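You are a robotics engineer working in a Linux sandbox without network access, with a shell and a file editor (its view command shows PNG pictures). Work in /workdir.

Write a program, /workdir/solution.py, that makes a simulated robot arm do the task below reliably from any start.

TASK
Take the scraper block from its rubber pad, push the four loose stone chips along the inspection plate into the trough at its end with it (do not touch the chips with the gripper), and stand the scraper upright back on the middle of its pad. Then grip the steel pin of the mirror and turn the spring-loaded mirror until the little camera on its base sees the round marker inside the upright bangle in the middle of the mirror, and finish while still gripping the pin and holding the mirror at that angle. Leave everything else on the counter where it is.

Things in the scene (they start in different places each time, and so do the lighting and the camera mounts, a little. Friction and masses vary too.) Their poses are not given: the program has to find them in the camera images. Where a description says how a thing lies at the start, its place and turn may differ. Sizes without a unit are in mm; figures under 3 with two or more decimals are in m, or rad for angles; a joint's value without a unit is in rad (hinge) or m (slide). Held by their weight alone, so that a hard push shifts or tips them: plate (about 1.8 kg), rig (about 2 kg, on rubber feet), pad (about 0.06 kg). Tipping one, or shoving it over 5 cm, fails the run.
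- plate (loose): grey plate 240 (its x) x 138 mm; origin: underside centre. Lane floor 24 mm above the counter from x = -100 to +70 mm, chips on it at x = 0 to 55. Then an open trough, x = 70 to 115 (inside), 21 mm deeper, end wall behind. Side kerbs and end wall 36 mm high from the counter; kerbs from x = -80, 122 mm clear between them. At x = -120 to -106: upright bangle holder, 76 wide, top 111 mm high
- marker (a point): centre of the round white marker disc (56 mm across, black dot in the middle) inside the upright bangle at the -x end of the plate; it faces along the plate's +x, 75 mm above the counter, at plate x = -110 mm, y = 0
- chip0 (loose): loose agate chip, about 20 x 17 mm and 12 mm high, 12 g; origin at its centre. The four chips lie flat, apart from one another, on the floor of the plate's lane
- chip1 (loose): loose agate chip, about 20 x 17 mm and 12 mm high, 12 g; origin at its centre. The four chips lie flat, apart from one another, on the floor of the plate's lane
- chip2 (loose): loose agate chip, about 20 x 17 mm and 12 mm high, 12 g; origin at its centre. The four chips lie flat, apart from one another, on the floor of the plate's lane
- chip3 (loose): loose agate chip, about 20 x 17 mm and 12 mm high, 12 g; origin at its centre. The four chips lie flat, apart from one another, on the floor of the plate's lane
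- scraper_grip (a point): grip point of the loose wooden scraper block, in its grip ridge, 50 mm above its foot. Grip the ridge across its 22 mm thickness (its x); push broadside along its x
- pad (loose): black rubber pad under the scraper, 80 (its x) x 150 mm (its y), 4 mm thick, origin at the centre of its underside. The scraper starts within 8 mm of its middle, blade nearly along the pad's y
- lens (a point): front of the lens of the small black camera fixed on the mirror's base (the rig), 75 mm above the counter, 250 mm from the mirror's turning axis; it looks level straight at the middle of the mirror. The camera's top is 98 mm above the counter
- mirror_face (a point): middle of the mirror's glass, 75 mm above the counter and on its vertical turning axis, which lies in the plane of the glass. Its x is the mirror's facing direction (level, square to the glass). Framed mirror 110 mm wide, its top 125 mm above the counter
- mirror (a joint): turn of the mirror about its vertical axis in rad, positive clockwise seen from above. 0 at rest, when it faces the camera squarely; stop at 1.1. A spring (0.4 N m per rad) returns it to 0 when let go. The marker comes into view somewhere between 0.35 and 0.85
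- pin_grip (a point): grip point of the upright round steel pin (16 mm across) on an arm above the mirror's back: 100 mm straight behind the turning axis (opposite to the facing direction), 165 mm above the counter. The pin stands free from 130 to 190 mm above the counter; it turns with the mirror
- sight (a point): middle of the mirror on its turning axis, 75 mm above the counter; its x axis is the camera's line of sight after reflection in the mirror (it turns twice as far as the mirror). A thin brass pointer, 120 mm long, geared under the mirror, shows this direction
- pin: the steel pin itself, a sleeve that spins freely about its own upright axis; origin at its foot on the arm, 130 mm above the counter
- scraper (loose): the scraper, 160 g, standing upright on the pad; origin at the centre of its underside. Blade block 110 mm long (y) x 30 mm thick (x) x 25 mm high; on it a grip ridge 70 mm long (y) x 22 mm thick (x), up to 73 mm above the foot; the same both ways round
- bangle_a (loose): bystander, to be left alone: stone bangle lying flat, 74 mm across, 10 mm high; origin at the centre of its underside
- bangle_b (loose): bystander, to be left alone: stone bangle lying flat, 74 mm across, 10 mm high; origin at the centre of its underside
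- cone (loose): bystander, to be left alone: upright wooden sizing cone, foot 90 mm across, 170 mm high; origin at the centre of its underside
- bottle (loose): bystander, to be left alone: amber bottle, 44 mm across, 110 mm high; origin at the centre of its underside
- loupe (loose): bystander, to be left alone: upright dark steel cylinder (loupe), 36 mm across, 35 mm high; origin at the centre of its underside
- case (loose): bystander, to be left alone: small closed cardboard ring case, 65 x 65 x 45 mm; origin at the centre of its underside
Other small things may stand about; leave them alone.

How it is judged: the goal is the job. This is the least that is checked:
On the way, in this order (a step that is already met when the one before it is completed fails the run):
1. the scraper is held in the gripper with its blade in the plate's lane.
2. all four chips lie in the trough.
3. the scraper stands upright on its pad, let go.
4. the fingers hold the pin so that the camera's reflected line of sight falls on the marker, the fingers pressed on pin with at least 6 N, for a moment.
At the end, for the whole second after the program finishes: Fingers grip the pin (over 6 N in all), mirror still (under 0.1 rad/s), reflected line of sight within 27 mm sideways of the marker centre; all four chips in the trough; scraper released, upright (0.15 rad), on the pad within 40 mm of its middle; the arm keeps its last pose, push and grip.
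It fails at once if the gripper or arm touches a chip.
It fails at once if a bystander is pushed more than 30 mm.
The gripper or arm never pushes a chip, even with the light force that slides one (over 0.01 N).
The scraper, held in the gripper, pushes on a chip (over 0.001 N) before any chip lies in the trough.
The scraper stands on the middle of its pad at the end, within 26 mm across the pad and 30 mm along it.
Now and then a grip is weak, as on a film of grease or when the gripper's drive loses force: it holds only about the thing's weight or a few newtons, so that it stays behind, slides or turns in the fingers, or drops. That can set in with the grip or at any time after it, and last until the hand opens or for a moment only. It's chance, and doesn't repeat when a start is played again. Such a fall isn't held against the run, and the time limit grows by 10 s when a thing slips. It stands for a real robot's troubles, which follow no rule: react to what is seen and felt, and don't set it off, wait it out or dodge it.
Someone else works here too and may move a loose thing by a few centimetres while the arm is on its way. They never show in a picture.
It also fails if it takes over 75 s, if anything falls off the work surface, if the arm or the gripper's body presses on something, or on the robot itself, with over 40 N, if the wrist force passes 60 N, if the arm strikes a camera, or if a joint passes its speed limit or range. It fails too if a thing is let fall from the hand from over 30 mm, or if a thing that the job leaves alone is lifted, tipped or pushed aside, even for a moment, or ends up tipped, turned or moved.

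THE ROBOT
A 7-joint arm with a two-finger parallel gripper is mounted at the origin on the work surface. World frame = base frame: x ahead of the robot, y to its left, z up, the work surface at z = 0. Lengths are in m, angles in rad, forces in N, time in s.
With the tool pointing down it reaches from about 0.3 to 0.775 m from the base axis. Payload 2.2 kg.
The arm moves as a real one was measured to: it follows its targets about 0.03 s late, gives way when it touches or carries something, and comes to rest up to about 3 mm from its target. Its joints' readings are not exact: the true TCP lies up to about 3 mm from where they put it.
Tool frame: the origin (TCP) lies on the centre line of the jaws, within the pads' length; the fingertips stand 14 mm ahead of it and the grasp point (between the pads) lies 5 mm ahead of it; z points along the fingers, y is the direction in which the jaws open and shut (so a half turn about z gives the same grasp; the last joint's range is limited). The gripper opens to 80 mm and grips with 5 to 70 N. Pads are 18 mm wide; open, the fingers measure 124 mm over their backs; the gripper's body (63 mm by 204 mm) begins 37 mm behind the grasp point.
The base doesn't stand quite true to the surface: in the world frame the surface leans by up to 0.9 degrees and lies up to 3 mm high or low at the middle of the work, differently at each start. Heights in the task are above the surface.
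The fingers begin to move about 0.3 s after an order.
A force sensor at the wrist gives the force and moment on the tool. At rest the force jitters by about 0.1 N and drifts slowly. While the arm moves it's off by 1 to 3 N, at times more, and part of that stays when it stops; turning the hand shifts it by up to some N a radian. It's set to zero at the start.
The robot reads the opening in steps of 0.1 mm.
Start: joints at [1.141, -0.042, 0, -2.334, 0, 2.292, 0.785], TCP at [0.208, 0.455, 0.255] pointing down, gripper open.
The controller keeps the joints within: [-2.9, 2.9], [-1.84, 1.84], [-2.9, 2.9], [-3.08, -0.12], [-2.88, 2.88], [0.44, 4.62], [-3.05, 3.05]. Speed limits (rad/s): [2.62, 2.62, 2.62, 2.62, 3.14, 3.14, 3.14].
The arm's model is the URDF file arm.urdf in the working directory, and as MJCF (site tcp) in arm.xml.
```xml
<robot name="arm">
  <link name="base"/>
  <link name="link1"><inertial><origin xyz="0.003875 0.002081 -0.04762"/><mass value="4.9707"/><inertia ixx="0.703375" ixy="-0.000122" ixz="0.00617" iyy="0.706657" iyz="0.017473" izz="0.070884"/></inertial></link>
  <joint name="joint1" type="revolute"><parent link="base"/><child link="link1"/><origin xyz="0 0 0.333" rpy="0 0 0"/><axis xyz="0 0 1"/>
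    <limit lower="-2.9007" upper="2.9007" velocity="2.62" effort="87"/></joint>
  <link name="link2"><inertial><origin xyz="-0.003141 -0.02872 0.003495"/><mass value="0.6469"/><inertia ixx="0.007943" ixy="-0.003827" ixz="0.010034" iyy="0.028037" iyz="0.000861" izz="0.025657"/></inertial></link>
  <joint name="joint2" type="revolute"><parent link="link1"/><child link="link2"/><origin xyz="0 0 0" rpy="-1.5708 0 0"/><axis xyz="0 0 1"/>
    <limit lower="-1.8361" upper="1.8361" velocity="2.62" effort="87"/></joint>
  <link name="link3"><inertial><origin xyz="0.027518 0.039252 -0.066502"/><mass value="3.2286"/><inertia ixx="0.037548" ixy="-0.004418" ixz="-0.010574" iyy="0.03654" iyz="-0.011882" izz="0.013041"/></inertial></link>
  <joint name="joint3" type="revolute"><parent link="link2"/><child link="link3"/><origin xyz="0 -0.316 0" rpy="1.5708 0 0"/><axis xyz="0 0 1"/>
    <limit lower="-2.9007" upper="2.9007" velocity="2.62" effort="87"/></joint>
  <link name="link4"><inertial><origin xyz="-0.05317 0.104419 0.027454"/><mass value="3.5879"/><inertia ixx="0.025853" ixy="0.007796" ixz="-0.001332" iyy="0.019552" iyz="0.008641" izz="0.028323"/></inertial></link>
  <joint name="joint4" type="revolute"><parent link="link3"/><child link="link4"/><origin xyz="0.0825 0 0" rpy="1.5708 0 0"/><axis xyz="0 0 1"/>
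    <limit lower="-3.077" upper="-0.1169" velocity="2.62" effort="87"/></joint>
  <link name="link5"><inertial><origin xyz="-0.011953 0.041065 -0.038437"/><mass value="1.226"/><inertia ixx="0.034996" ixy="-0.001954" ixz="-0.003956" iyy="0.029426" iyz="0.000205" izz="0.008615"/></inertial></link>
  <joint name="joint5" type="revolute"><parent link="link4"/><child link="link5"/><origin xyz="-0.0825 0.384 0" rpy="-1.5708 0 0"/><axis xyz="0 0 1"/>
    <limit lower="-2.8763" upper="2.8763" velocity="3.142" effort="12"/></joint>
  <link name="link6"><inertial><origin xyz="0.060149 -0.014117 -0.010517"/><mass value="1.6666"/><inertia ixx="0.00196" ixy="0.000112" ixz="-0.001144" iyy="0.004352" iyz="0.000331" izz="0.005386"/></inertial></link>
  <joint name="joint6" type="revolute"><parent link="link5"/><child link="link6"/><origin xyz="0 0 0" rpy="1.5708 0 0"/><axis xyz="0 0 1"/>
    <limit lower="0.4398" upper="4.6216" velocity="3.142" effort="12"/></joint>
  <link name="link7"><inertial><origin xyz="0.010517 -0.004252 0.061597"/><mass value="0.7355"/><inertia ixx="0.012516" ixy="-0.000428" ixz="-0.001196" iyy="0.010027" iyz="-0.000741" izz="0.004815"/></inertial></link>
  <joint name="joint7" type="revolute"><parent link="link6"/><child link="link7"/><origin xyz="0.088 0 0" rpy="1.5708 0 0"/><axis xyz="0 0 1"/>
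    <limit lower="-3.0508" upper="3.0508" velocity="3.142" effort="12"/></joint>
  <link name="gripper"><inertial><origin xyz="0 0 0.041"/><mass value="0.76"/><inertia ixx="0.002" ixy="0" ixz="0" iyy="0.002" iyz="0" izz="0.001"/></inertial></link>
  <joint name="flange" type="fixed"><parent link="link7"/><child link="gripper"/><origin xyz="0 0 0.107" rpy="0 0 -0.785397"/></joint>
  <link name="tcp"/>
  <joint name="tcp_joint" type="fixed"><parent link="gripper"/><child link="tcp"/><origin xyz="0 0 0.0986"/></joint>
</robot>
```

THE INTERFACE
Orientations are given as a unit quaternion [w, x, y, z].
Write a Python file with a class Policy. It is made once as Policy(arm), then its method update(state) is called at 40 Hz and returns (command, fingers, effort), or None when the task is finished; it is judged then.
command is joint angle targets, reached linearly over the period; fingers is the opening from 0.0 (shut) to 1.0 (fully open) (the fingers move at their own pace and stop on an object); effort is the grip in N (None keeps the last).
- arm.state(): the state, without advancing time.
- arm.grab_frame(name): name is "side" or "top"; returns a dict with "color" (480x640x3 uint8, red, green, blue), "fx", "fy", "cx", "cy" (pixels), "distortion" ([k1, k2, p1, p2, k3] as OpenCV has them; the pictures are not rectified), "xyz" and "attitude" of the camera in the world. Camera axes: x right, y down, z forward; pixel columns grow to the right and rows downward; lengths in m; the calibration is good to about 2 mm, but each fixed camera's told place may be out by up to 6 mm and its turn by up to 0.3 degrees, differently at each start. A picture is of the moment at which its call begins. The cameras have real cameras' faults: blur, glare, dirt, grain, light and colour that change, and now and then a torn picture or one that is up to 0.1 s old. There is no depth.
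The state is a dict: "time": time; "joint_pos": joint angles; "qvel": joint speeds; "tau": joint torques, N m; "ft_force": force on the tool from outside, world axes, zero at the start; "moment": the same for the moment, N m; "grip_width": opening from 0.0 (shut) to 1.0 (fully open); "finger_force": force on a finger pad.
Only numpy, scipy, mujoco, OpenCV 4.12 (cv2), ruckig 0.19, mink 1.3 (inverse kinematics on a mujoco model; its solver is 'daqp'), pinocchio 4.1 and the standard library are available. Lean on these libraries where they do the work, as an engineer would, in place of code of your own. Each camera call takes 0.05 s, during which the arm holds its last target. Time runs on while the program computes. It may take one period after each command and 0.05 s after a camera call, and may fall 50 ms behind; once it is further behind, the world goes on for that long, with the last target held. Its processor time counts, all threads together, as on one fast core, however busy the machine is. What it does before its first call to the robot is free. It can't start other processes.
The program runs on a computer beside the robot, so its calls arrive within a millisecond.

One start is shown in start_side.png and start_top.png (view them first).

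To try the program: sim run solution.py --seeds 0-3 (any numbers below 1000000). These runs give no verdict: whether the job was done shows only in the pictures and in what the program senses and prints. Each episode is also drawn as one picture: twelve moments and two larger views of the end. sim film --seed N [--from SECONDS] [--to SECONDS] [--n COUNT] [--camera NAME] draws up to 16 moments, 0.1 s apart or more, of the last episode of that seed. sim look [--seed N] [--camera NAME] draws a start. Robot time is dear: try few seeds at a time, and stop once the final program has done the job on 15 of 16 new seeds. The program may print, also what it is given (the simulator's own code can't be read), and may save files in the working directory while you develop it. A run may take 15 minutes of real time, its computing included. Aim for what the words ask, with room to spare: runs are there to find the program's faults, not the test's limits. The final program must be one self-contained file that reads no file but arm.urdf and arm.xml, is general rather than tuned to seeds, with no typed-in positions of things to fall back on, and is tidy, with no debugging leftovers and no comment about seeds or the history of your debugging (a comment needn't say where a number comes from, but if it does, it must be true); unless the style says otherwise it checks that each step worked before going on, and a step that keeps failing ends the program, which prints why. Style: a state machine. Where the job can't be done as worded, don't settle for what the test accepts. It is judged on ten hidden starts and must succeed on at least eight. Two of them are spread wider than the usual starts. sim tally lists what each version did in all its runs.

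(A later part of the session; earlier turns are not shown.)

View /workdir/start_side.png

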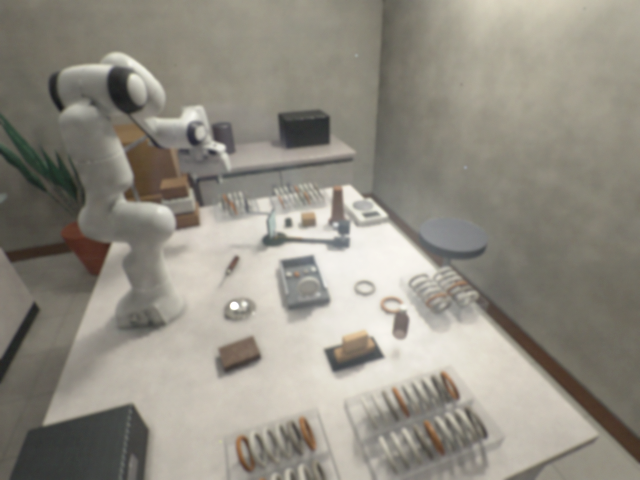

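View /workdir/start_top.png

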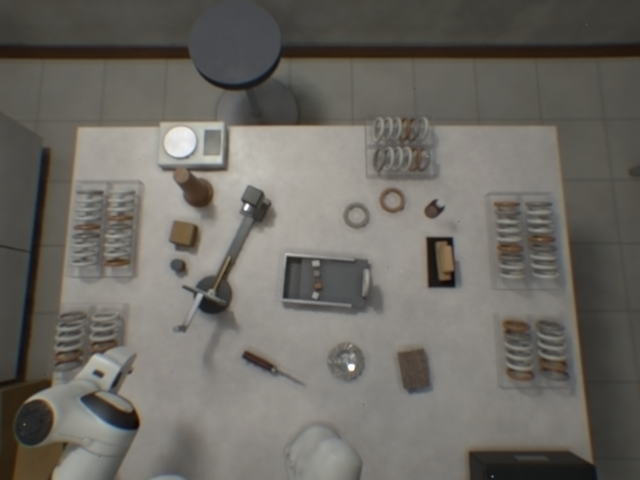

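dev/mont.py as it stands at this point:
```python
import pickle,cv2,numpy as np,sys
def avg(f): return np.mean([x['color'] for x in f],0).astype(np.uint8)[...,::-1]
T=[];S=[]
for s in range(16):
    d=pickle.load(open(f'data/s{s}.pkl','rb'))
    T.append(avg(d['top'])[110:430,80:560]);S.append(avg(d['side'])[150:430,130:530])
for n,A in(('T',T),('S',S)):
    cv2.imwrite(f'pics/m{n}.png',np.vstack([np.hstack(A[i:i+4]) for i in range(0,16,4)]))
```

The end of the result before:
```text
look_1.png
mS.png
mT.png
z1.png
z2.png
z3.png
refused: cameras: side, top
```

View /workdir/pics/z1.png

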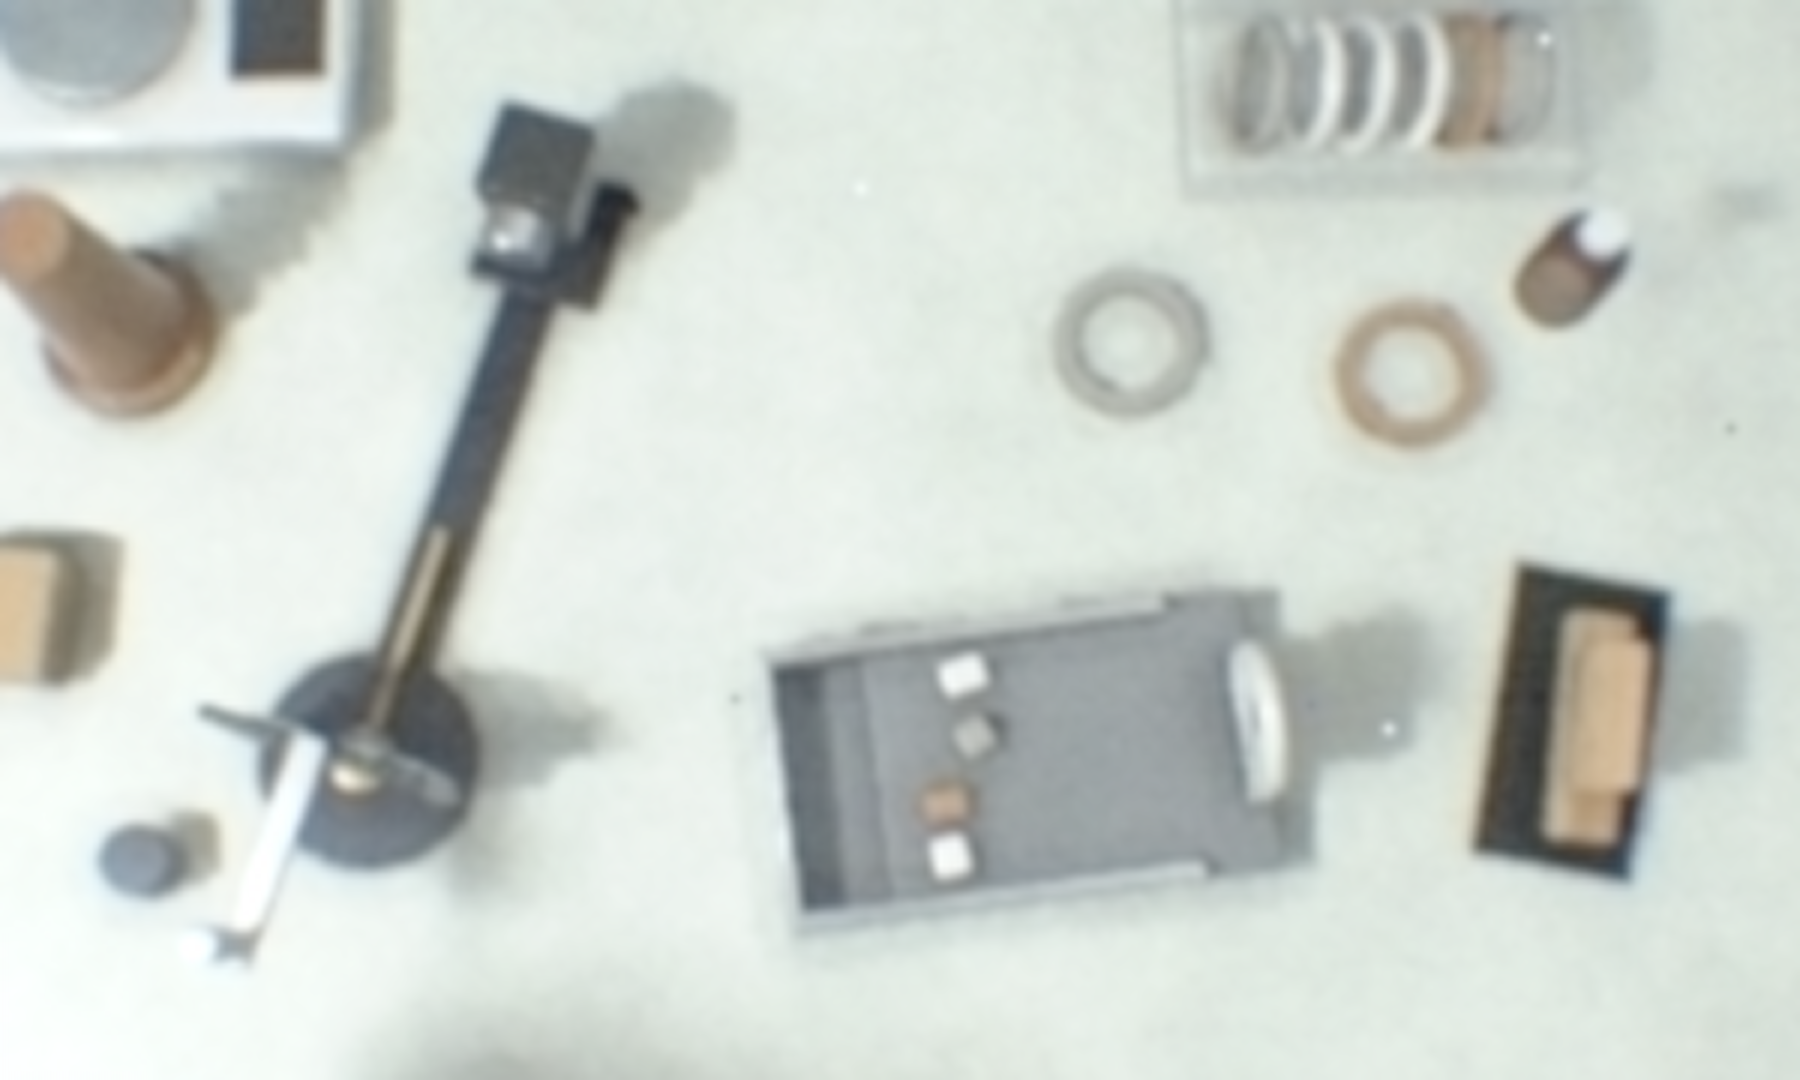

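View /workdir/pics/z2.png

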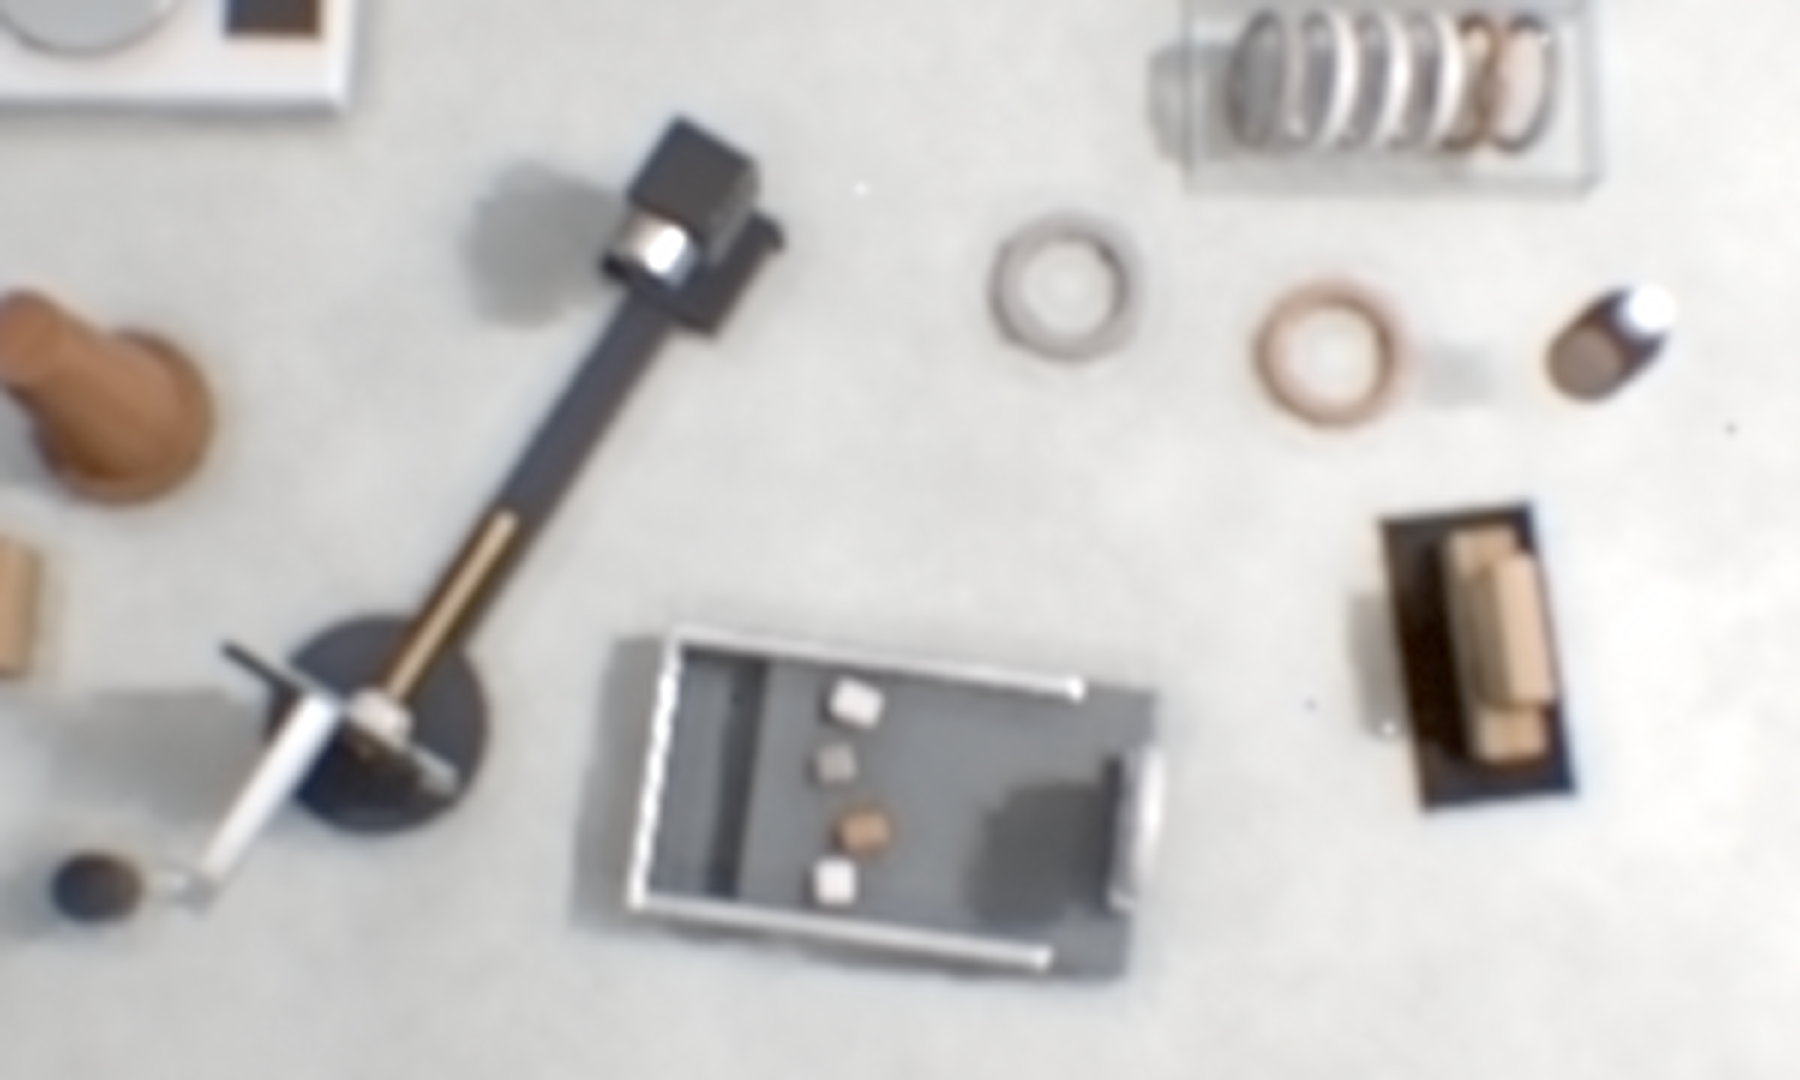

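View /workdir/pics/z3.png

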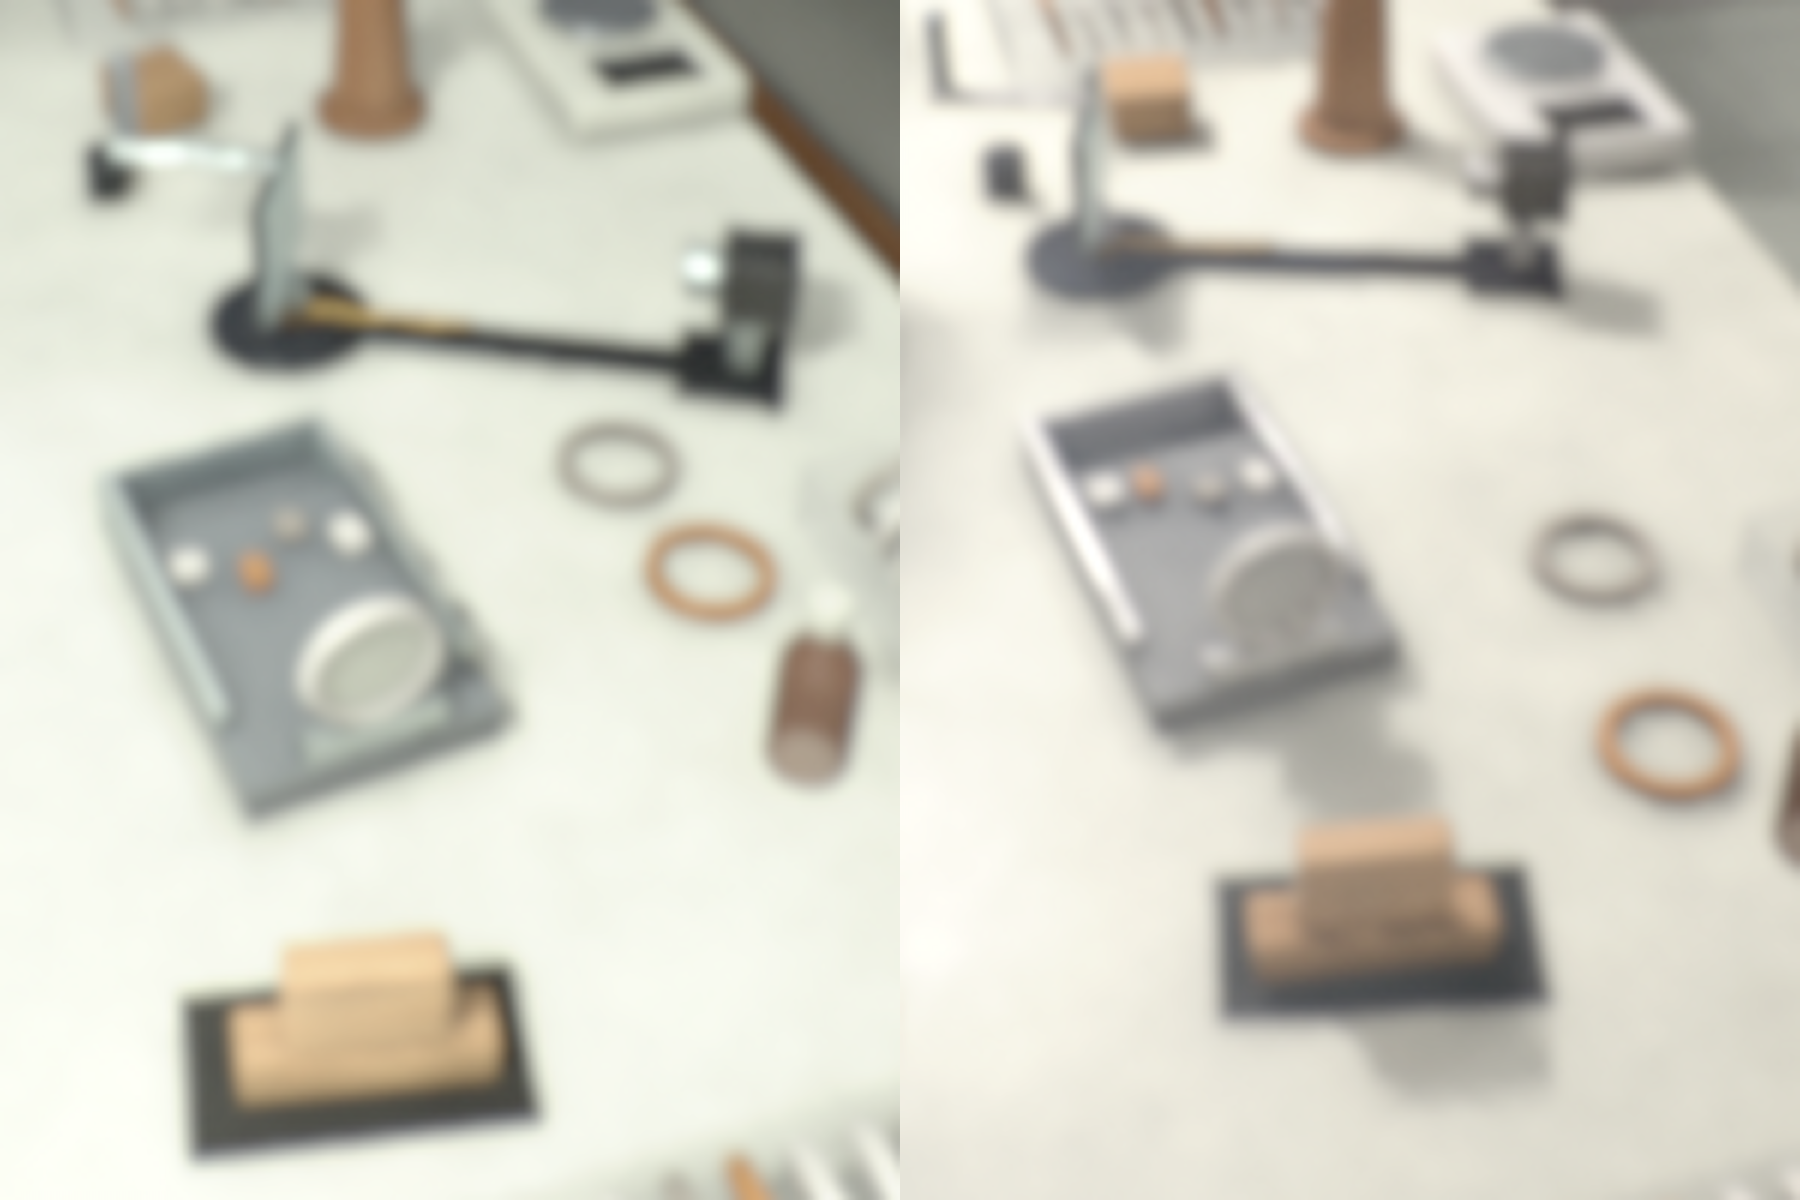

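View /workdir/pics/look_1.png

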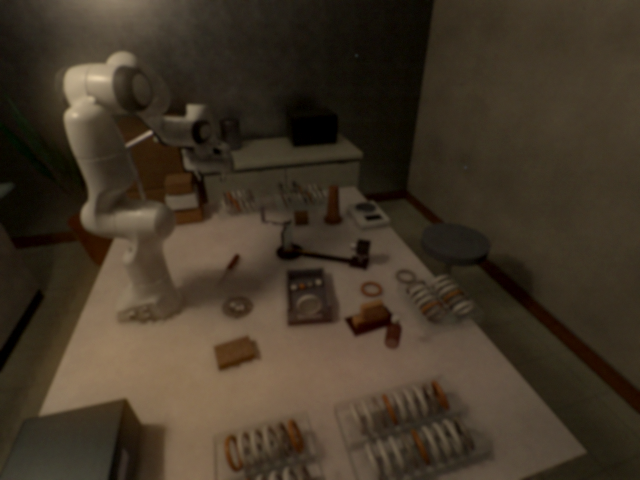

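```bash
cd /workdir; cat > dev/vision.py <<'E'
import enum
from collections import Counter, namedtuple

import cv2
import mink
import mujoco
import numpy as np
import ruckig
from scipy.spatial.transform import Rotation

cv2.setNumThreads(1)
MM = 1e-3


def pose(x=0.0, y=0.0, z=0.0, yaw=0.0, pitch=0.0, roll=0.0):
    T = np.eye(4)
    T[:3, :3] = Rotation.from_euler("ZYX", [yaw, pitch, roll]).as_matrix()
    T[:3, 3] = x, y, z
    return T


def nudge(step):
    """The pose made of a shift (step[:3]) and a rotation vector (step[3:])."""
    T = np.eye(4)
    T[:3, :3] = cv2.Rodrigues(np.asarray(step[3:], float))[0]
    T[:3, 3] = step[:3]
    return T


def apply(T, points):
    return np.asarray(points) @ T[:3, :3].T + T[:3, 3]


def yaw_of(T):
    return np.arctan2(T[1, 0], T[0, 0])


def wrap(angle, period=2 * np.pi):
    return (angle + period / 2) % period - period / 2


inv = np.linalg.inv

# Rough colours, as a share of the counter's.
COUNTER = (1.0, 1.0, 1.0)
BLACK = (0.2, 0.2, 0.2)
GREY = (0.5, 0.5, 0.52)
STEEL = (0.95, 0.95, 0.95)
WOOD = (0.85, 0.62, 0.42)
BRASS = (0.85, 0.68, 0.35)
UNKNOWN = (np.nan,) * 3

Solid = namedtuple("Solid", "round centre half colour")


def box(x, y, z, colour, round=False):
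    """A box from its x, y and z ranges in mm."""
    ranges = np.array([x, y, z]) * MM
    return Solid(round, ranges.mean(1), np.ptp(ranges, axis=1) / 2, colour)


def post(x, radius, z, colour):
    return box((x - radius, x + radius), (-radius, radius), z, colour, round=True)


def rig_shape(r=55, dh=12, bw=12, bh=12, f0=245, f1=305, fw=35, fh=12, c0=270, c1=312, cw=22, cz=52):
    return [post(0, r, (0, dh), BLACK), box((0, f0), (-bw, bw), (0, bh), BLACK),
            box((f0, f1), (-fw, fw), (0, fh), BLACK), box((c0, c1), (-cw, cw), (cz, 98), BLACK),
            box((250, 270), (-15, 15), (60, 90), UNKNOWN), post(285, 10, (12, 52), UNKNOWN),
            post(0, 15, (12, 28), UNKNOWN)]

SHAPES = {
    "plate": [box((-120, 70), (-69, 69), (0, 24), GREY), box((70, 120), (-69, 69), (0, 3), GREY),
              box((-80, 120), (61, 69), (24, 36), STEEL), box((-80, 120), (-69, -61), (24, 36), STEEL),
              box((70, 120), (61, 69), (3, 24), GREY), box((70, 120), (-69, -61), (3, 24), GREY),
              box((115, 120), (-61, 61), (3, 35), GREY), box((115, 120), (-61, 61), (35, 36), STEEL),
              box((-120, -106), (-38, 38), (24, 111), UNKNOWN)],
    "rig": rig_shape(),
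    "mirror": [box((-8, 1), (-55, 55), (25, 125), UNKNOWN), box((-108, 0), (-9, 9), (122, 130), UNKNOWN),
               post(-100, 8, (130, 190), UNKNOWN)],
    "pointer": [box((15, 120), (-3, 3), (17, 20), BRASS)],
    "pad": [box((-40, 40), (-75, 75), (0, 4), BLACK)],
    "scraper": [box((-15, 15), (-55, 55), (0, 25), WOOD), box((-11, 11), (-35, 35), (25, 73), WOOD)],
}


def edge_samples(solids, spacing=5 * MM):
    """Points along the solids' edges, and the edges' directions there."""
    points, tangents = [], []
    for solid in solids:
        if np.isnan(solid.colour[0]):
            continue
        if solid.round:
            angle = np.arange(0, 2 * np.pi, spacing / solid.half[0])
            for end in (-1, 1):
                points.append(solid.centre + solid.half * np.c_[np.cos(angle), np.sin(angle), end + 0 * angle])
                tangents.append(np.c_[-np.sin(angle), np.cos(angle), 0 * angle])
            continue
        for axis in range(3):
            count = int(2 * solid.half[axis] / spacing)
            along = np.linspace(-1, 1, count + 1)[1:-1]
            for a, b in ((-1, -1), (-1, 1), (1, -1), (1, 1)):
                corner = np.roll(np.c_[along, a + 0 * along, b + 0 * along], axis, axis=1)
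                points.append(solid.centre + solid.half * corner)
                tangents.append(np.tile(np.eye(3)[axis], (len(along), 1)))
    return np.vstack(points), np.vstack(tangents)


class View:
    """One camera's picture: the median of a few frames, scaled so that the counter is white."""

    def __init__(self, name, frames):
        told = frames[0]
        self.name = name
        self.focal = np.array([told["fx"], told["fy"]])
        self.centre = np.array([told["cx"], told["cy"]])
        self.matrix = np.array([[told["fx"], 0, told["cx"]], [0, told["fy"], told["cy"]], [0, 0, 1]])
        self.distortion = np.asarray(told["distortion"], float)
        self.told_pose = pose(*told["xyz"])
        self.told_pose[:3, :3] = Rotation.from_quat(np.roll(told["attitude"], -1)).as_matrix()
        a, b, c = (frame["color"] for frame in frames)
        self.image = np.maximum(np.minimum(a, b), np.minimum(np.maximum(a, b), c)).astype(np.float32)
        counter = np.mgrid[0.25:0.75:0.02, -0.4:0.4:0.02, 0:1].reshape(3, -1).T
        white = np.percentile(self.sample(self.project(self.told_pose, counter)[None])[0], 60, axis=0)
        self.image /= white.astype(np.float32)
        smooth = cv2.GaussianBlur(self.image, (0, 0), 0.8)
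        self.gradient = np.dstack([cv2.Sobel(smooth, -1, 1, 0, scale=1 / 8), cv2.Sobel(smooth, -1, 0, 1, scale=1 / 8)])

    def project(self, camera, points):
        local = apply(inv(camera), points)
        pixels = cv2.projectPoints(local.reshape(-1, 3), np.zeros(3), np.zeros(3), self.matrix, self.distortion)[0]
        return pixels.reshape(local.shape[:-1] + (2,))

    def rays(self, camera, pixels):
        flat = cv2.undistortPoints(np.reshape(pixels, (-1, 1, 2)), self.matrix, self.distortion)[:, 0]
        rays = np.c_[flat, np.ones(len(flat))] @ camera[:3, :3].T
        return rays / np.linalg.norm(rays, axis=1, keepdims=True)

    def sample(self, pixels):
        return cv2.remap(self.image, pixels.astype(np.float32), None, cv2.INTER_CUBIC, borderMode=cv2.BORDER_REPLICATE)


Outline = namedtuple("Outline", "points pixels normals contrast flow")

ON_COUNTER = np.array([20 * MM, 20 * MM, 0, 0, 0, 0.2])


class Scene:
    FRAMES = ("top", "side", "counter", "hand", "plate", "rig", "mirror", "pointer", "pad", "scraper")

    def __init__(self):
        self.parent = dict(top=None, side=None, counter=None, hand=None, plate="counter", rig="counter",
                           pad="counter", scraper="counter", mirror="rig", pointer="rig")
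        self.local = {name: np.eye(4) for name in self.FRAMES}
        for name in ("plate", "rig", "pad", "scraper"):
            self.local[name] = pose(z=-5.0)
        self.slot = {name: slice(6 * i, 6 * i + 6) for i, name in enumerate(self.FRAMES)}
        self.cov = np.zeros((6 * len(self.FRAMES),) * 2)
        for camera in ("top", "side"):
            self.loosen(camera, [3.5 * MM] * 3 + [0.003] * 3)
        self.local["counter"] = pose(x=0.5)
        self.loosen("counter", [0, 0, 2.5 * MM, 0.008, 0.008, 0])
        self.edges = {name: edge_samples(s) for name, s in SHAPES.items() if name != "mirror"}
        self._build_model()

    def _build_model(self):
        spec = mujoco.MjSpec.from_file("arm.xml")
        kinds = mujoco.mjtGeom
        colours = {}
        def add(body, colour, **shape):
            name = f"solid{len(colours)}"
            colours[name] = colour
            body.add_geom(name=name, contype=0, conaffinity=0, **shape)
        for link, radius, ends in (("link2", 0.09, (0, 0, 0, 0, -0.316, 0)), ("link4", 0.09, (0, 0, -0.04, 0, 0, 0.04)),
                                   ("link5", 0.08, (0, 0, -0.33, 0, 0.05, 0)), ("link6", 0.065, (0, 0, 0, 0.088, 0, 0)),
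                                   ("link7", 0.062, (0, 0, -0.04, 0, 0, 0.08))):
            add(spec.body(link), UNKNOWN, type=kinds.mjGEOM_CAPSULE, size=[radius, 0, 0], fromto=ends)
        for name, solids in SHAPES.items():
            body = spec.worldbody.add_body(name=name, mocap=True)
            for s in solids:
                add(body, s.colour, pos=s.centre, type=kinds.mjGEOM_CYLINDER if s.round else kinds.mjGEOM_BOX,
                    size=s.half[[0, 2, 1]] if s.round else s.half)
        self.model = spec.compile()
        self.data = mujoco.MjData(self.model)
        self.colours = np.array([colours[self.model.geom(i).name] for i in range(self.model.ngeom)] + [COUNTER])

    def chain(self, name):
        return [name] + self.chain(self.parent[name]) if name else []

    def world(self, name):
        return self.world(self.parent[name]) @ self.local[name] if name else np.eye(4)

    def loosen(self, name, sigma):
        self.cov[self.slot[name], self.slot[name]] += np.diag(np.square(sigma))

    def colours_at(self, view, pixels):
        for name in SHAPES:
            T, i = self.world(name), self.model.body(name).mocapid[0]
            self.data.mocap_pos[i] = T[:3, 3]
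            mujoco.mju_mat2Quat(self.data.mocap_quat[i], T[:3, :3].flatten())
        mujoco.mj_kinematics(self.model, self.data)
        camera = self.world(view.name)
        rays = view.rays(camera, pixels)
        hit, distance = np.zeros(len(rays), np.int32), np.zeros(len(rays))
        mujoco.mj_multiRay(self.model, self.data, camera[:3, 3].copy(), rays.ravel(), None, True, -1, hit, distance, None, len(rays), 3.0)
        return self.colours[hit].reshape(pixels.shape[:-1] + (3,))

    def outline(self, name, view):
        """The samples of a thing's edges at which the camera should see two colours meet."""
        T, camera = self.world(name), self.world(view.name)
        points, tangents = self.edges[name]
        probes = view.project(camera, apply(T, points)[:, None] + np.vstack([np.zeros(3), MM * np.eye(3)]))
        pixels, flow = probes[:, 0], (probes[:, 1:] - probes[:, :1]) / MM
        along = np.einsum("ni,nij->nj", tangents @ T[:3, :3].T, flow)
        length = np.linalg.norm(along, axis=1)
        normals = along[:, ::-1] * (1, -1) / length[:, None]
        seen = self.colours_at(view, pixels[:, None] + normals[:, None] * np.array([-1.5, -0.15, 0.15, 1.5])[:, None])
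        contrast = seen[:, 2] - seen[:, 1]
        keep = ((seen[:, 0] == seen[:, 1]).all(1) & (seen[:, 2] == seen[:, 3]).all(1)
                & (np.linalg.norm(contrast, axis=1) > 0.2) & (length > 0.4 * length.max()))
        return Outline(points[keep], pixels[keep], normals[keep], contrast[keep], flow[keep])

    def match(self, name, views, shifts):
        """How well the pictures show the thing's outline (0 to 1) for each of its level shifts."""
        total, count = np.zeros(len(shifts)), 0
        for view in views:
            line = self.outline(name, view)
            line = Outline(*(a[::1 + len(a) // 70] for a in line))
            pixels = np.rint(line.pixels[:, None] + shifts @ line.flow[:, :2]).astype(int)
            height, width = view.image.shape[:2]
            index = pixels[..., 1].clip(0, height - 1) * width + pixels[..., 0].clip(0, width - 1)
            weights = line.normals[:, :, None] * (line.contrast / np.square(line.contrast).sum(1, keepdims=True))[:, None]
            slope = view.gradient.reshape(-1, 6).take(index, axis=0) @ weights.reshape(-1, 6, 1).astype(np.float32)
            total += np.tanh(slope[..., 0] / 0.12).sum(0)
            count += len(index)
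        return total / max(count, 15)

    def search(self, name, views, reach, turns, step=3 * MM):
        """Move the thing to the best match within reach and among the turns; returns the match."""
        n = round(reach / step)
        shifts = np.mgrid[-n:n + 1, -n:n + 1].reshape(2, -1).T * step
        start, found = self.world(name), []
        for turn in turns:
            T = pose(yaw=turn) @ start
            T[:3, 3] = start[:3, 3]
            self.put(name, T)
            scores = self.match(name, views, shifts)
            found.append((scores.max(), pose(*shifts[scores.argmax()]) @ T))
        score, T = max(found, key=lambda f: f[0])
        self.put(name, T)
        return score

    def put(self, name, T):
        self.local[name] = inv(self.world(self.parent[name])) @ T

    def rows(self, name, points, directions):
        """How the frames' errors move the thing's world points along the given directions."""
        J = np.zeros((len(points), len(self.cov)))
        for frame in self.chain(name):
            T = self.world(frame)
            d = directions @ T[:3, :3]
            J[:, self.slot[frame]] = np.c_[d, np.cross(apply(inv(T), points), d)]
        return J

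    @staticmethod
    def find_edges(view, line, reach):
        """Distance in pixels from each outline sample to its edge in the picture, and the edge's strength."""
        across = np.arange(-4.5, 4.6, 0.25)
        tangents = line.normals[:, ::-1] * (1, -1)
        strip = line.pixels[:, None] + across[:, None] * line.normals[:, None]
        colours = sum(view.sample(strip + k * tangents[:, None]) for k in (-1, 0, 1)) / 3
        profile = np.einsum("nkc,nc->nk", colours, line.contrast / np.square(line.contrast).sum(1, keepdims=True))
        slope = gaussian_filter1d(profile, 2.4, axis=1, order=1, mode="nearest") * 4
        left, middle, right = slope[:, :-2], slope[:, 1:-1], slope[:, 2:]
        peaks = np.where((middle > left) & (middle >= right), middle, 0).clip(0)
        best = (np.arange(len(peaks)), (peaks * np.exp(-0.5 * (across[1:-1] / reach) ** 2)).argmax(1))
        fraction = 0.5 * (right - left)[best] / np.maximum((2 * middle - left - right)[best], 1e-9)
        return across[1:-1][best[1]] + 0.25 * fraction.clip(-1, 1), peaks[best]

    def fit(self, names, views):
        """Iterated Kalman update of all frames from the outlines of the named things."""
        prior = dict(self.local)
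        step = np.zeros(len(self.cov))
        for reach, tolerance in ((2.5, 2.0), (2.5, 1.5), (2.0, 1.0), (1.5, 0.7), (1.5, 0.5), (1.5, 0.5)):
            information, pull = np.zeros_like(self.cov), np.zeros(len(step))
            for name in names:
                for view in views:
                    line = self.outline(name, view)
                    if len(line.points) < 6:
                        continue
                    miss, strength = self.find_edges(view, line, reach)
                    points = apply(self.world(name), line.points)
                    directions = np.einsum("nij,nj->ni", line.flow, line.normals)
                    J = self.rows(name, points, directions) - self.rows(view.name, points, directions)
                    weight = np.minimum(strength / 0.12, 1) ** 2 / (1 + (miss / tolerance) ** 2) ** 2 / 0.5 ** 2
                    # The samples of one outline share an error: a small shift in the picture.
                    A = np.c_[J, miss + J @ step, line.normals]
                    H = A.T @ (A * weight[:, None])
                    H = H[:-2, :-2] - H[:-2, -2:] @ np.linalg.solve(H[-2:, -2:] + np.eye(2) / 0.2 ** 2, H[-2:, :-2])
                    information += H[:-1, :-1]
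                    pull += H[:-1, -1]
            cov = np.linalg.solve(np.eye(len(step)) + self.cov @ information, self.cov)
            step = cov @ pull
            self.local = {name: T @ nudge(step[self.slot[name]]) for name, T in prior.items()}
        self.cov = (cov + cov.T) / 2

    def plan_view(self, view, frame, xs, ys, z):
        """The picture redrawn on a level grid of the frame: rows along x, columns along y."""
        grid = np.stack(np.meshgrid(xs, ys, [z], indexing="ij"), -1)[:, :, 0]
        return view.sample(view.project(self.world(view.name), apply(frame, grid)))

    def candidates(self, solids, view, height, period, count=3):
        """Likely poses anywhere within the arm's reach, by matching a plan of the solids."""
        cell = 5 * MM
        xs, ys = np.arange(0.0, 1.0, cell), np.arange(-0.75, 0.75, cell)
        photo = np.log(self.plan_view(view, np.eye(4), xs, ys, height).mean(2).clip(0.15, 1.5))
        photo -= cv2.GaussianBlur(photo, (0, 0), 10)
        solids = [s for s in solids if not np.isnan(s.colour[0])]
        low = np.min([s.centre - s.half for s in solids], 0)[:2]
        high = np.max([s.centre + s.half for s in solids], 0)[:2]
        middle, n = (low + high) / 2, int(np.linalg.norm(high - low) / 2 / cell) + 4
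        grid = np.mgrid[-n:n + 1, -n:n + 1].transpose(1, 2, 0) * cell + middle
        plan = np.zeros(grid.shape[:2], np.float32)
        for s in solids:
            inside = np.linalg.norm((grid - s.centre[:2]) / s.half[:2], 2 if s.round else np.inf, axis=2) < 1
            plan[inside] = np.log(np.mean(s.colour))
        mask = cv2.dilate((plan != 0).astype(np.float32), np.ones((7, 7)))
        plan = (plan - plan.sum() / mask.sum()) * mask
        turns, scores = np.arange(0, period, np.radians(6)), []
        for turn in turns:
            M = cv2.getRotationMatrix2D((n, n), np.degrees(turn), 1)
            kernel, window = (cv2.warpAffine(a, M, a.shape) for a in (plan, mask))
            spread = cv2.filter2D(photo ** 2, -1, window) - cv2.filter2D(photo, -1, window) ** 2 / window.sum()
            scores.append(2 * cv2.filter2D(photo, -1, kernel) / (spread + np.square(kernel).sum()))
        best, turn = np.max(scores, 0), turns[np.argmax(scores, 0)]
        for _ in range(count):
            i, j = np.unravel_index(best.argmax(), best.shape)
            yield best[i, j], pose(xs[i], ys[j], yaw=turn[i, j]) @ pose(*-middle)
            cv2.circle(best, (int(j), int(i)), 8, -1.0, -1)

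from scipy.ndimage import gaussian_filter1d
E
cat > dev/t1.py <<'E'
import sys,pickle,time; sys.path.insert(0,'dev')
from vision import *
import vision
np.set_printoptions(precision=3,suppress=True,linewidth=160)
def draw(sc,v,names,k=4,crop=None):
    im=cv2.resize((v.image[...,::-1].clip(0,1.3)/1.3)**.8*255,None,fx=k,fy=k,interpolation=cv2.INTER_CUBIC).clip(0,255).astype(np.uint8)
    for n in names:
        for p in sc.outline(n,v).pixels: cv2.circle(im,tuple(int(round(a)) for a in (p+.5)*k-.5),1,(0,0,255),-1)
    x0,y0,x1,y1=crop or ((170,130,490,350) if v.name=='top' else (240,190,420,410))
    return im[y0*k:y1*k,x0*k:x1*k]
def survey(s,verbose=True):
    d=pickle.load(open(f'data/s{s}.pkl','rb'))
    t=time.process_time()
    views=[View(n,d[n][:3]) for n in('top','side')]
    sc=Scene(); sc.data.qpos[:]=[1.141, -0.042, 0, -2.334, 0, 2.292, 0.785]
    for v in views: sc.local[v.name]=v.told_pose
    out=[]
    for n,h,per,flips in(('rig',.012,2*np.pi,[0]),('plate',.024,np.pi,[0,np.pi]),('pad',.004,np.pi,[0])):
        res=[]
        for c,T in sc.candidates(SHAPES[n],views[0],h,per):
            for f in flips:
                sc.put(n,T@pose(yaw=f)); q=sc.search(n,views[:1],.015,np.radians([-6,-3,0,3,6])); res.append((q,c,sc.world(n)))
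        res.sort(key=lambda r:-r[0]); sc.put(n,res[0][2]); sc.loosen(n,ON_COUNTER)
        out.append(n+' '+' '.join(f'{q:.2f}/{c:.2f}' for q,c,_ in res[:3]))
    sc.put('scraper',sc.world('pad')@pose(z=.004)); q=sc.search('scraper',views[:1],.03,np.radians([-8,-4,0,4,8])); sc.loosen('scraper',ON_COUNTER)
    N=['rig','plate','pad','scraper']
    sc.fit(N,views)
    if verbose:
        print(s,' | '.join(out),f'{q:.2f} t={time.process_time()-t:.2f}')
        print('   ',*[np.r_[sc.world(n)[:2,3],yaw_of(sc.world(n))] for n in N],np.array([sc.match(n,[v],np.zeros((1,2)))[0] for n in N for v in views]).round(2))
    return sc,views
if __name__=='__main__':
    I=[]
    for s in range(16):
        sc,views=survey(s); I.append(np.hstack([draw(sc,v,['rig','plate','pad','scraper','pointer']) for v in views]))
    for i in range(8): cv2.imwrite(f'pics/f{i}.png',np.vstack(I[2*i:2*i+2]))
E
python3 -c "
import mujoco;print(mujoco.__version__,mujoco.mj_multiRay.__doc__)"; OPENBLAS_NUM_THREADS=1 python3 dev/t1.py
```

```text
3.10.0 mj_multiRay(m: mujoco._structs.MjModel, d: mujoco._structs.MjData, pnt: typing.Annotated[numpy.typing.NDArray[numpy.float64], "[3, 1]"], vec: typing.Annotated[numpy.typing.NDArray[numpy.float64], "[m, 1]"], geomgroup: typing.Annotated[numpy.typing.NDArray[numpy.uint8], "[6, 1]"] | None, flg_static: bool, bodyexclude: typing.SupportsInt | typing.SupportsIndex, geomid: typing.Annotated[numpy.typing.NDArray[numpy.int32], "[m, 1]", "flags.writeable"], dist: typing.Annotated[numpy.typing.NDArray[numpy.float64], "[m, 1]", "flags.writeable"], normal: typing.Annotated[numpy.typing.NDArray[numpy.float64], "[m, 1]", "flags.writeable"] | None, nray: typing.SupportsInt | typing.SupportsIndex, cutoff: typing.SupportsFloat | typing.SupportsIndex) -> None

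Intersect multiple rays emanating from a single point, compute normals if given. Similar semantics to mj_ray, but vec, normal and dist are arrays. Geoms further than cutoff are ignored.

0 rig 0.65/0.43 0.49/0.49 0.29/0.42 | plate 0.25/0.56 0.20/0.56 0.18/0.52 | pad 0.44/0.57 0.44/0.60 0.20/0.55 0.26 t=1.34
    [ 0.549  0.197 -0.381] [ 0.993  0.16  -1.579] [0.759 0.355 2.169] [0.746 0.406 2.333] [ 0.68  0.85  0.23 -0.2   0.39  0.32  0.25  0.47]
1 rig 0.79/0.60 0.58/0.55 0.29/0.41 | plate 0.23/0.73 0.21/0.63 0.18/0.73 | pad 0.93/0.55 0.57/0.57 0.52/0.56 0.94 t=1.28
    [ 0.489  0.288 -0.466] [ 1.018  0.191 -1.57 ] [ 0.554 -0.309  1.804] [ 0.549 -0.311  1.767] [0.81 0.76 0.18 0.   0.93 0.89 0.95 0.55]
2 rig 0.86/0.62 0.63/0.63 0.38/0.49 | plate 0.93/0.58 0.67/0.58 0.19/0.52 | pad 0.57/0.69 0.55/0.62 0.35/0.59 0.23 t=1.27
    [ 0.533  0.205 -0.559] [ 0.48  -0.103  1.394] [0.714 0.417 2.652] [0.692 0.448 2.323] [0.87 0.76 0.95 0.67 0.61 0.48 0.42 0.15]
3 rig 0.80/0.59 0.54/0.44 0.43/0.46 | plate 0.31/0.62 0.21/0.57 0.16/0.57 | pad 0.63/0.52 0.49/0.51 0.42/0.53 0.21 t=1.30
    [ 0.493  0.18  -0.539] [0.996 0.094 1.57 ] [0.509 0.167 1.499] [0.534 0.185 1.132] [ 0.77  0.76  0.29 -0.12  0.69  0.88  0.28  0.02]
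4 rig 0.81/0.71 0.54/0.55 0.22/0.52 | plate 0.21/0.71 0.20/0.71 0.18/0.70 | pad 0.97/0.68 0.51/0.55 0.49/0.56 0.96 t=1.31
    [ 0.469  0.195 -0.524] [ 0.992  0.174 -1.57 ] [ 0.641 -0.239  1.685] [ 0.637 -0.242  1.667] [ 0.8   0.84  0.19 -0.02  0.97  0.78  0.95  0.54]
5 rig 0.84/0.58 0.63/0.58 0.28/0.40 | plate 0.91/0.62 0.66/0.62 0.21/0.67 | pad 0.94/0.59 0.83/0.55 0.49/0.57 0.98 t=1.27
    [ 0.5    0.192 -0.567] [ 0.537 -0.073  1.486] [ 0.408 -0.283  1.238] [ 0.401 -0.283  1.312] [0.84 0.75 0.93 0.84 0.95 0.86 0.97 0.57]
6 rig 0.83/0.69 0.59/0.56 0.26/0.51 | plate 0.22/0.67 0.21/0.67 0.14/0.67 | pad 0.92/0.60 0.45/0.58 0.41/0.60 0.89 t=1.28
    [ 0.565  0.203 -0.478] [ 0.998  0.177 -1.567] [ 0.569 -0.319  1.948] [ 0.563 -0.326  1.993] [0.82 0.77 0.23 0.11 0.98 0.94 0.98 0.75]
7 rig 0.78/0.57 0.57/0.42 0.25/0.42 | plate 0.27/0.50 0.22/0.62 0.19/0.62 | pad 0.95/0.58 0.51/0.57 0.50/0.61 0.97 t=1.27
    [ 0.499  0.235 -0.345] [0.998 0.105 1.577] [ 0.482 -0.367  1.212] [ 0.481 -0.369  1.219] [0.78 0.73 0.19 0.09 0.95 0.89 0.98 0.53]
8 rig 0.88/0.62 0.63/0.50 0.43/0.51 | plate 0.18/0.62 0.18/0.63 0.15/0.63 | pad 0.91/0.70 0.49/0.59 0.00/0.58 0.89 t=1.28
    [ 0.55   0.122 -0.481] [ 0.995 -0.082 -1.578] [ 0.435 -0.405  1.394] [ 0.437 -0.41   1.378] [ 0.87  0.74  0.18 -0.2   0.98  0.93  0.87  0.83]
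9 rig 0.81/0.61 0.61/0.60 0.33/0.37 | plate 0.86/0.54 0.63/0.54 0.21/0.58 | pad 0.91/0.54 0.45/0.54 0.40/0.48 0.95 t=1.26
    [ 0.499  0.269 -0.324] [ 0.488 -0.05   1.679] [ 0.503 -0.326  1.351] [ 0.497 -0.329  1.411] [0.85 0.79 0.9  0.73 0.92 0.81 0.94 0.45]
10 rig 0.80/0.57 0.60/0.54 0.33/0.40 | plate 0.22/0.67 0.21/0.67 0.17/0.63 | pad 0.97/0.53 0.53/0.55 0.46/0.55 0.99 t=1.28
    [ 0.466  0.266 -0.343] [0.988 0.179 1.641] [ 0.585 -0.227  1.62 ] [ 0.581 -0.228  1.71 ] [ 0.81  0.85  0.16 -0.04  0.96  0.93  0.99  0.75]
11 rig 0.79/0.55 0.54/0.46 0.31/0.36 | plate 0.19/0.66 0.19/0.60 0.19/0.59 | pad 0.90/0.50 0.44/0.47 0.21/0.45 0.88 t=1.28
    [ 0.491  0.119 -0.538] [ 1.02   0.174 -1.564] [ 0.548 -0.433  1.552] [ 0.548 -0.434  1.598] [0.8  0.75 0.2  0.18 0.94 0.9  0.9  0.71]
12 rig 0.79/0.53 0.55/0.47 0.20/0.42 | plate 0.95/0.51 0.76/0.51 0.25/0.67 | pad 0.95/0.68 0.70/0.53 0.53/0.52 0.82 t=1.33
    [ 0.498  0.258 -0.547] [0.461 0.002 1.439] [ 0.537 -0.283  1.692] [ 0.539 -0.289  1.689] [0.84 0.85 0.97 0.6  0.96 0.94 0.94 0.85]
13 rig 0.55/0.54 0.39/0.43 0.31/0.39 | plate 0.94/0.67 0.66/0.67 0.42/0.49 | pad 0.90/0.56 0.36/0.55 0.23/0.56 0.92 t=1.30
    [0.716 0.063 2.557] [ 0.507 -0.07   1.47 ] [ 0.458 -0.323  1.734] [ 0.46  -0.326  1.714] [0.52 0.45 0.93 0.91 0.96 0.91 0.97 0.39]
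14 rig 0.81/0.57 0.51/0.50 0.34/0.45 | plate 0.19/0.61 0.19/0.48 0.18/0.48 | pad 0.96/0.72 0.56/0.62 0.38/0.54 0.86 t=1.25
    [ 0.486  0.272 -0.368] [ 0.996  0.192 -1.565] [ 0.636 -0.241  1.367] [ 0.634 -0.239  1.371] [ 0.79  0.77  0.19 -0.02  0.96  0.94  0.85  0.77]
15 rig 0.82/0.53 0.57/0.44 0.31/0.43 | plate 0.16/0.65 0.15/0.52 0.15/0.65 | pad 0.95/0.75 0.60/0.62 0.39/0.51 0.82 t=1.26
    [ 0.499  0.079 -0.485] [ 0.99   0.188 -1.57 ] [ 0.501 -0.396  1.661] [ 0.495 -0.398  1.749] [ 0.84  0.81  0.15 -0.18  0.97  0.93  0.85  0.78]
```

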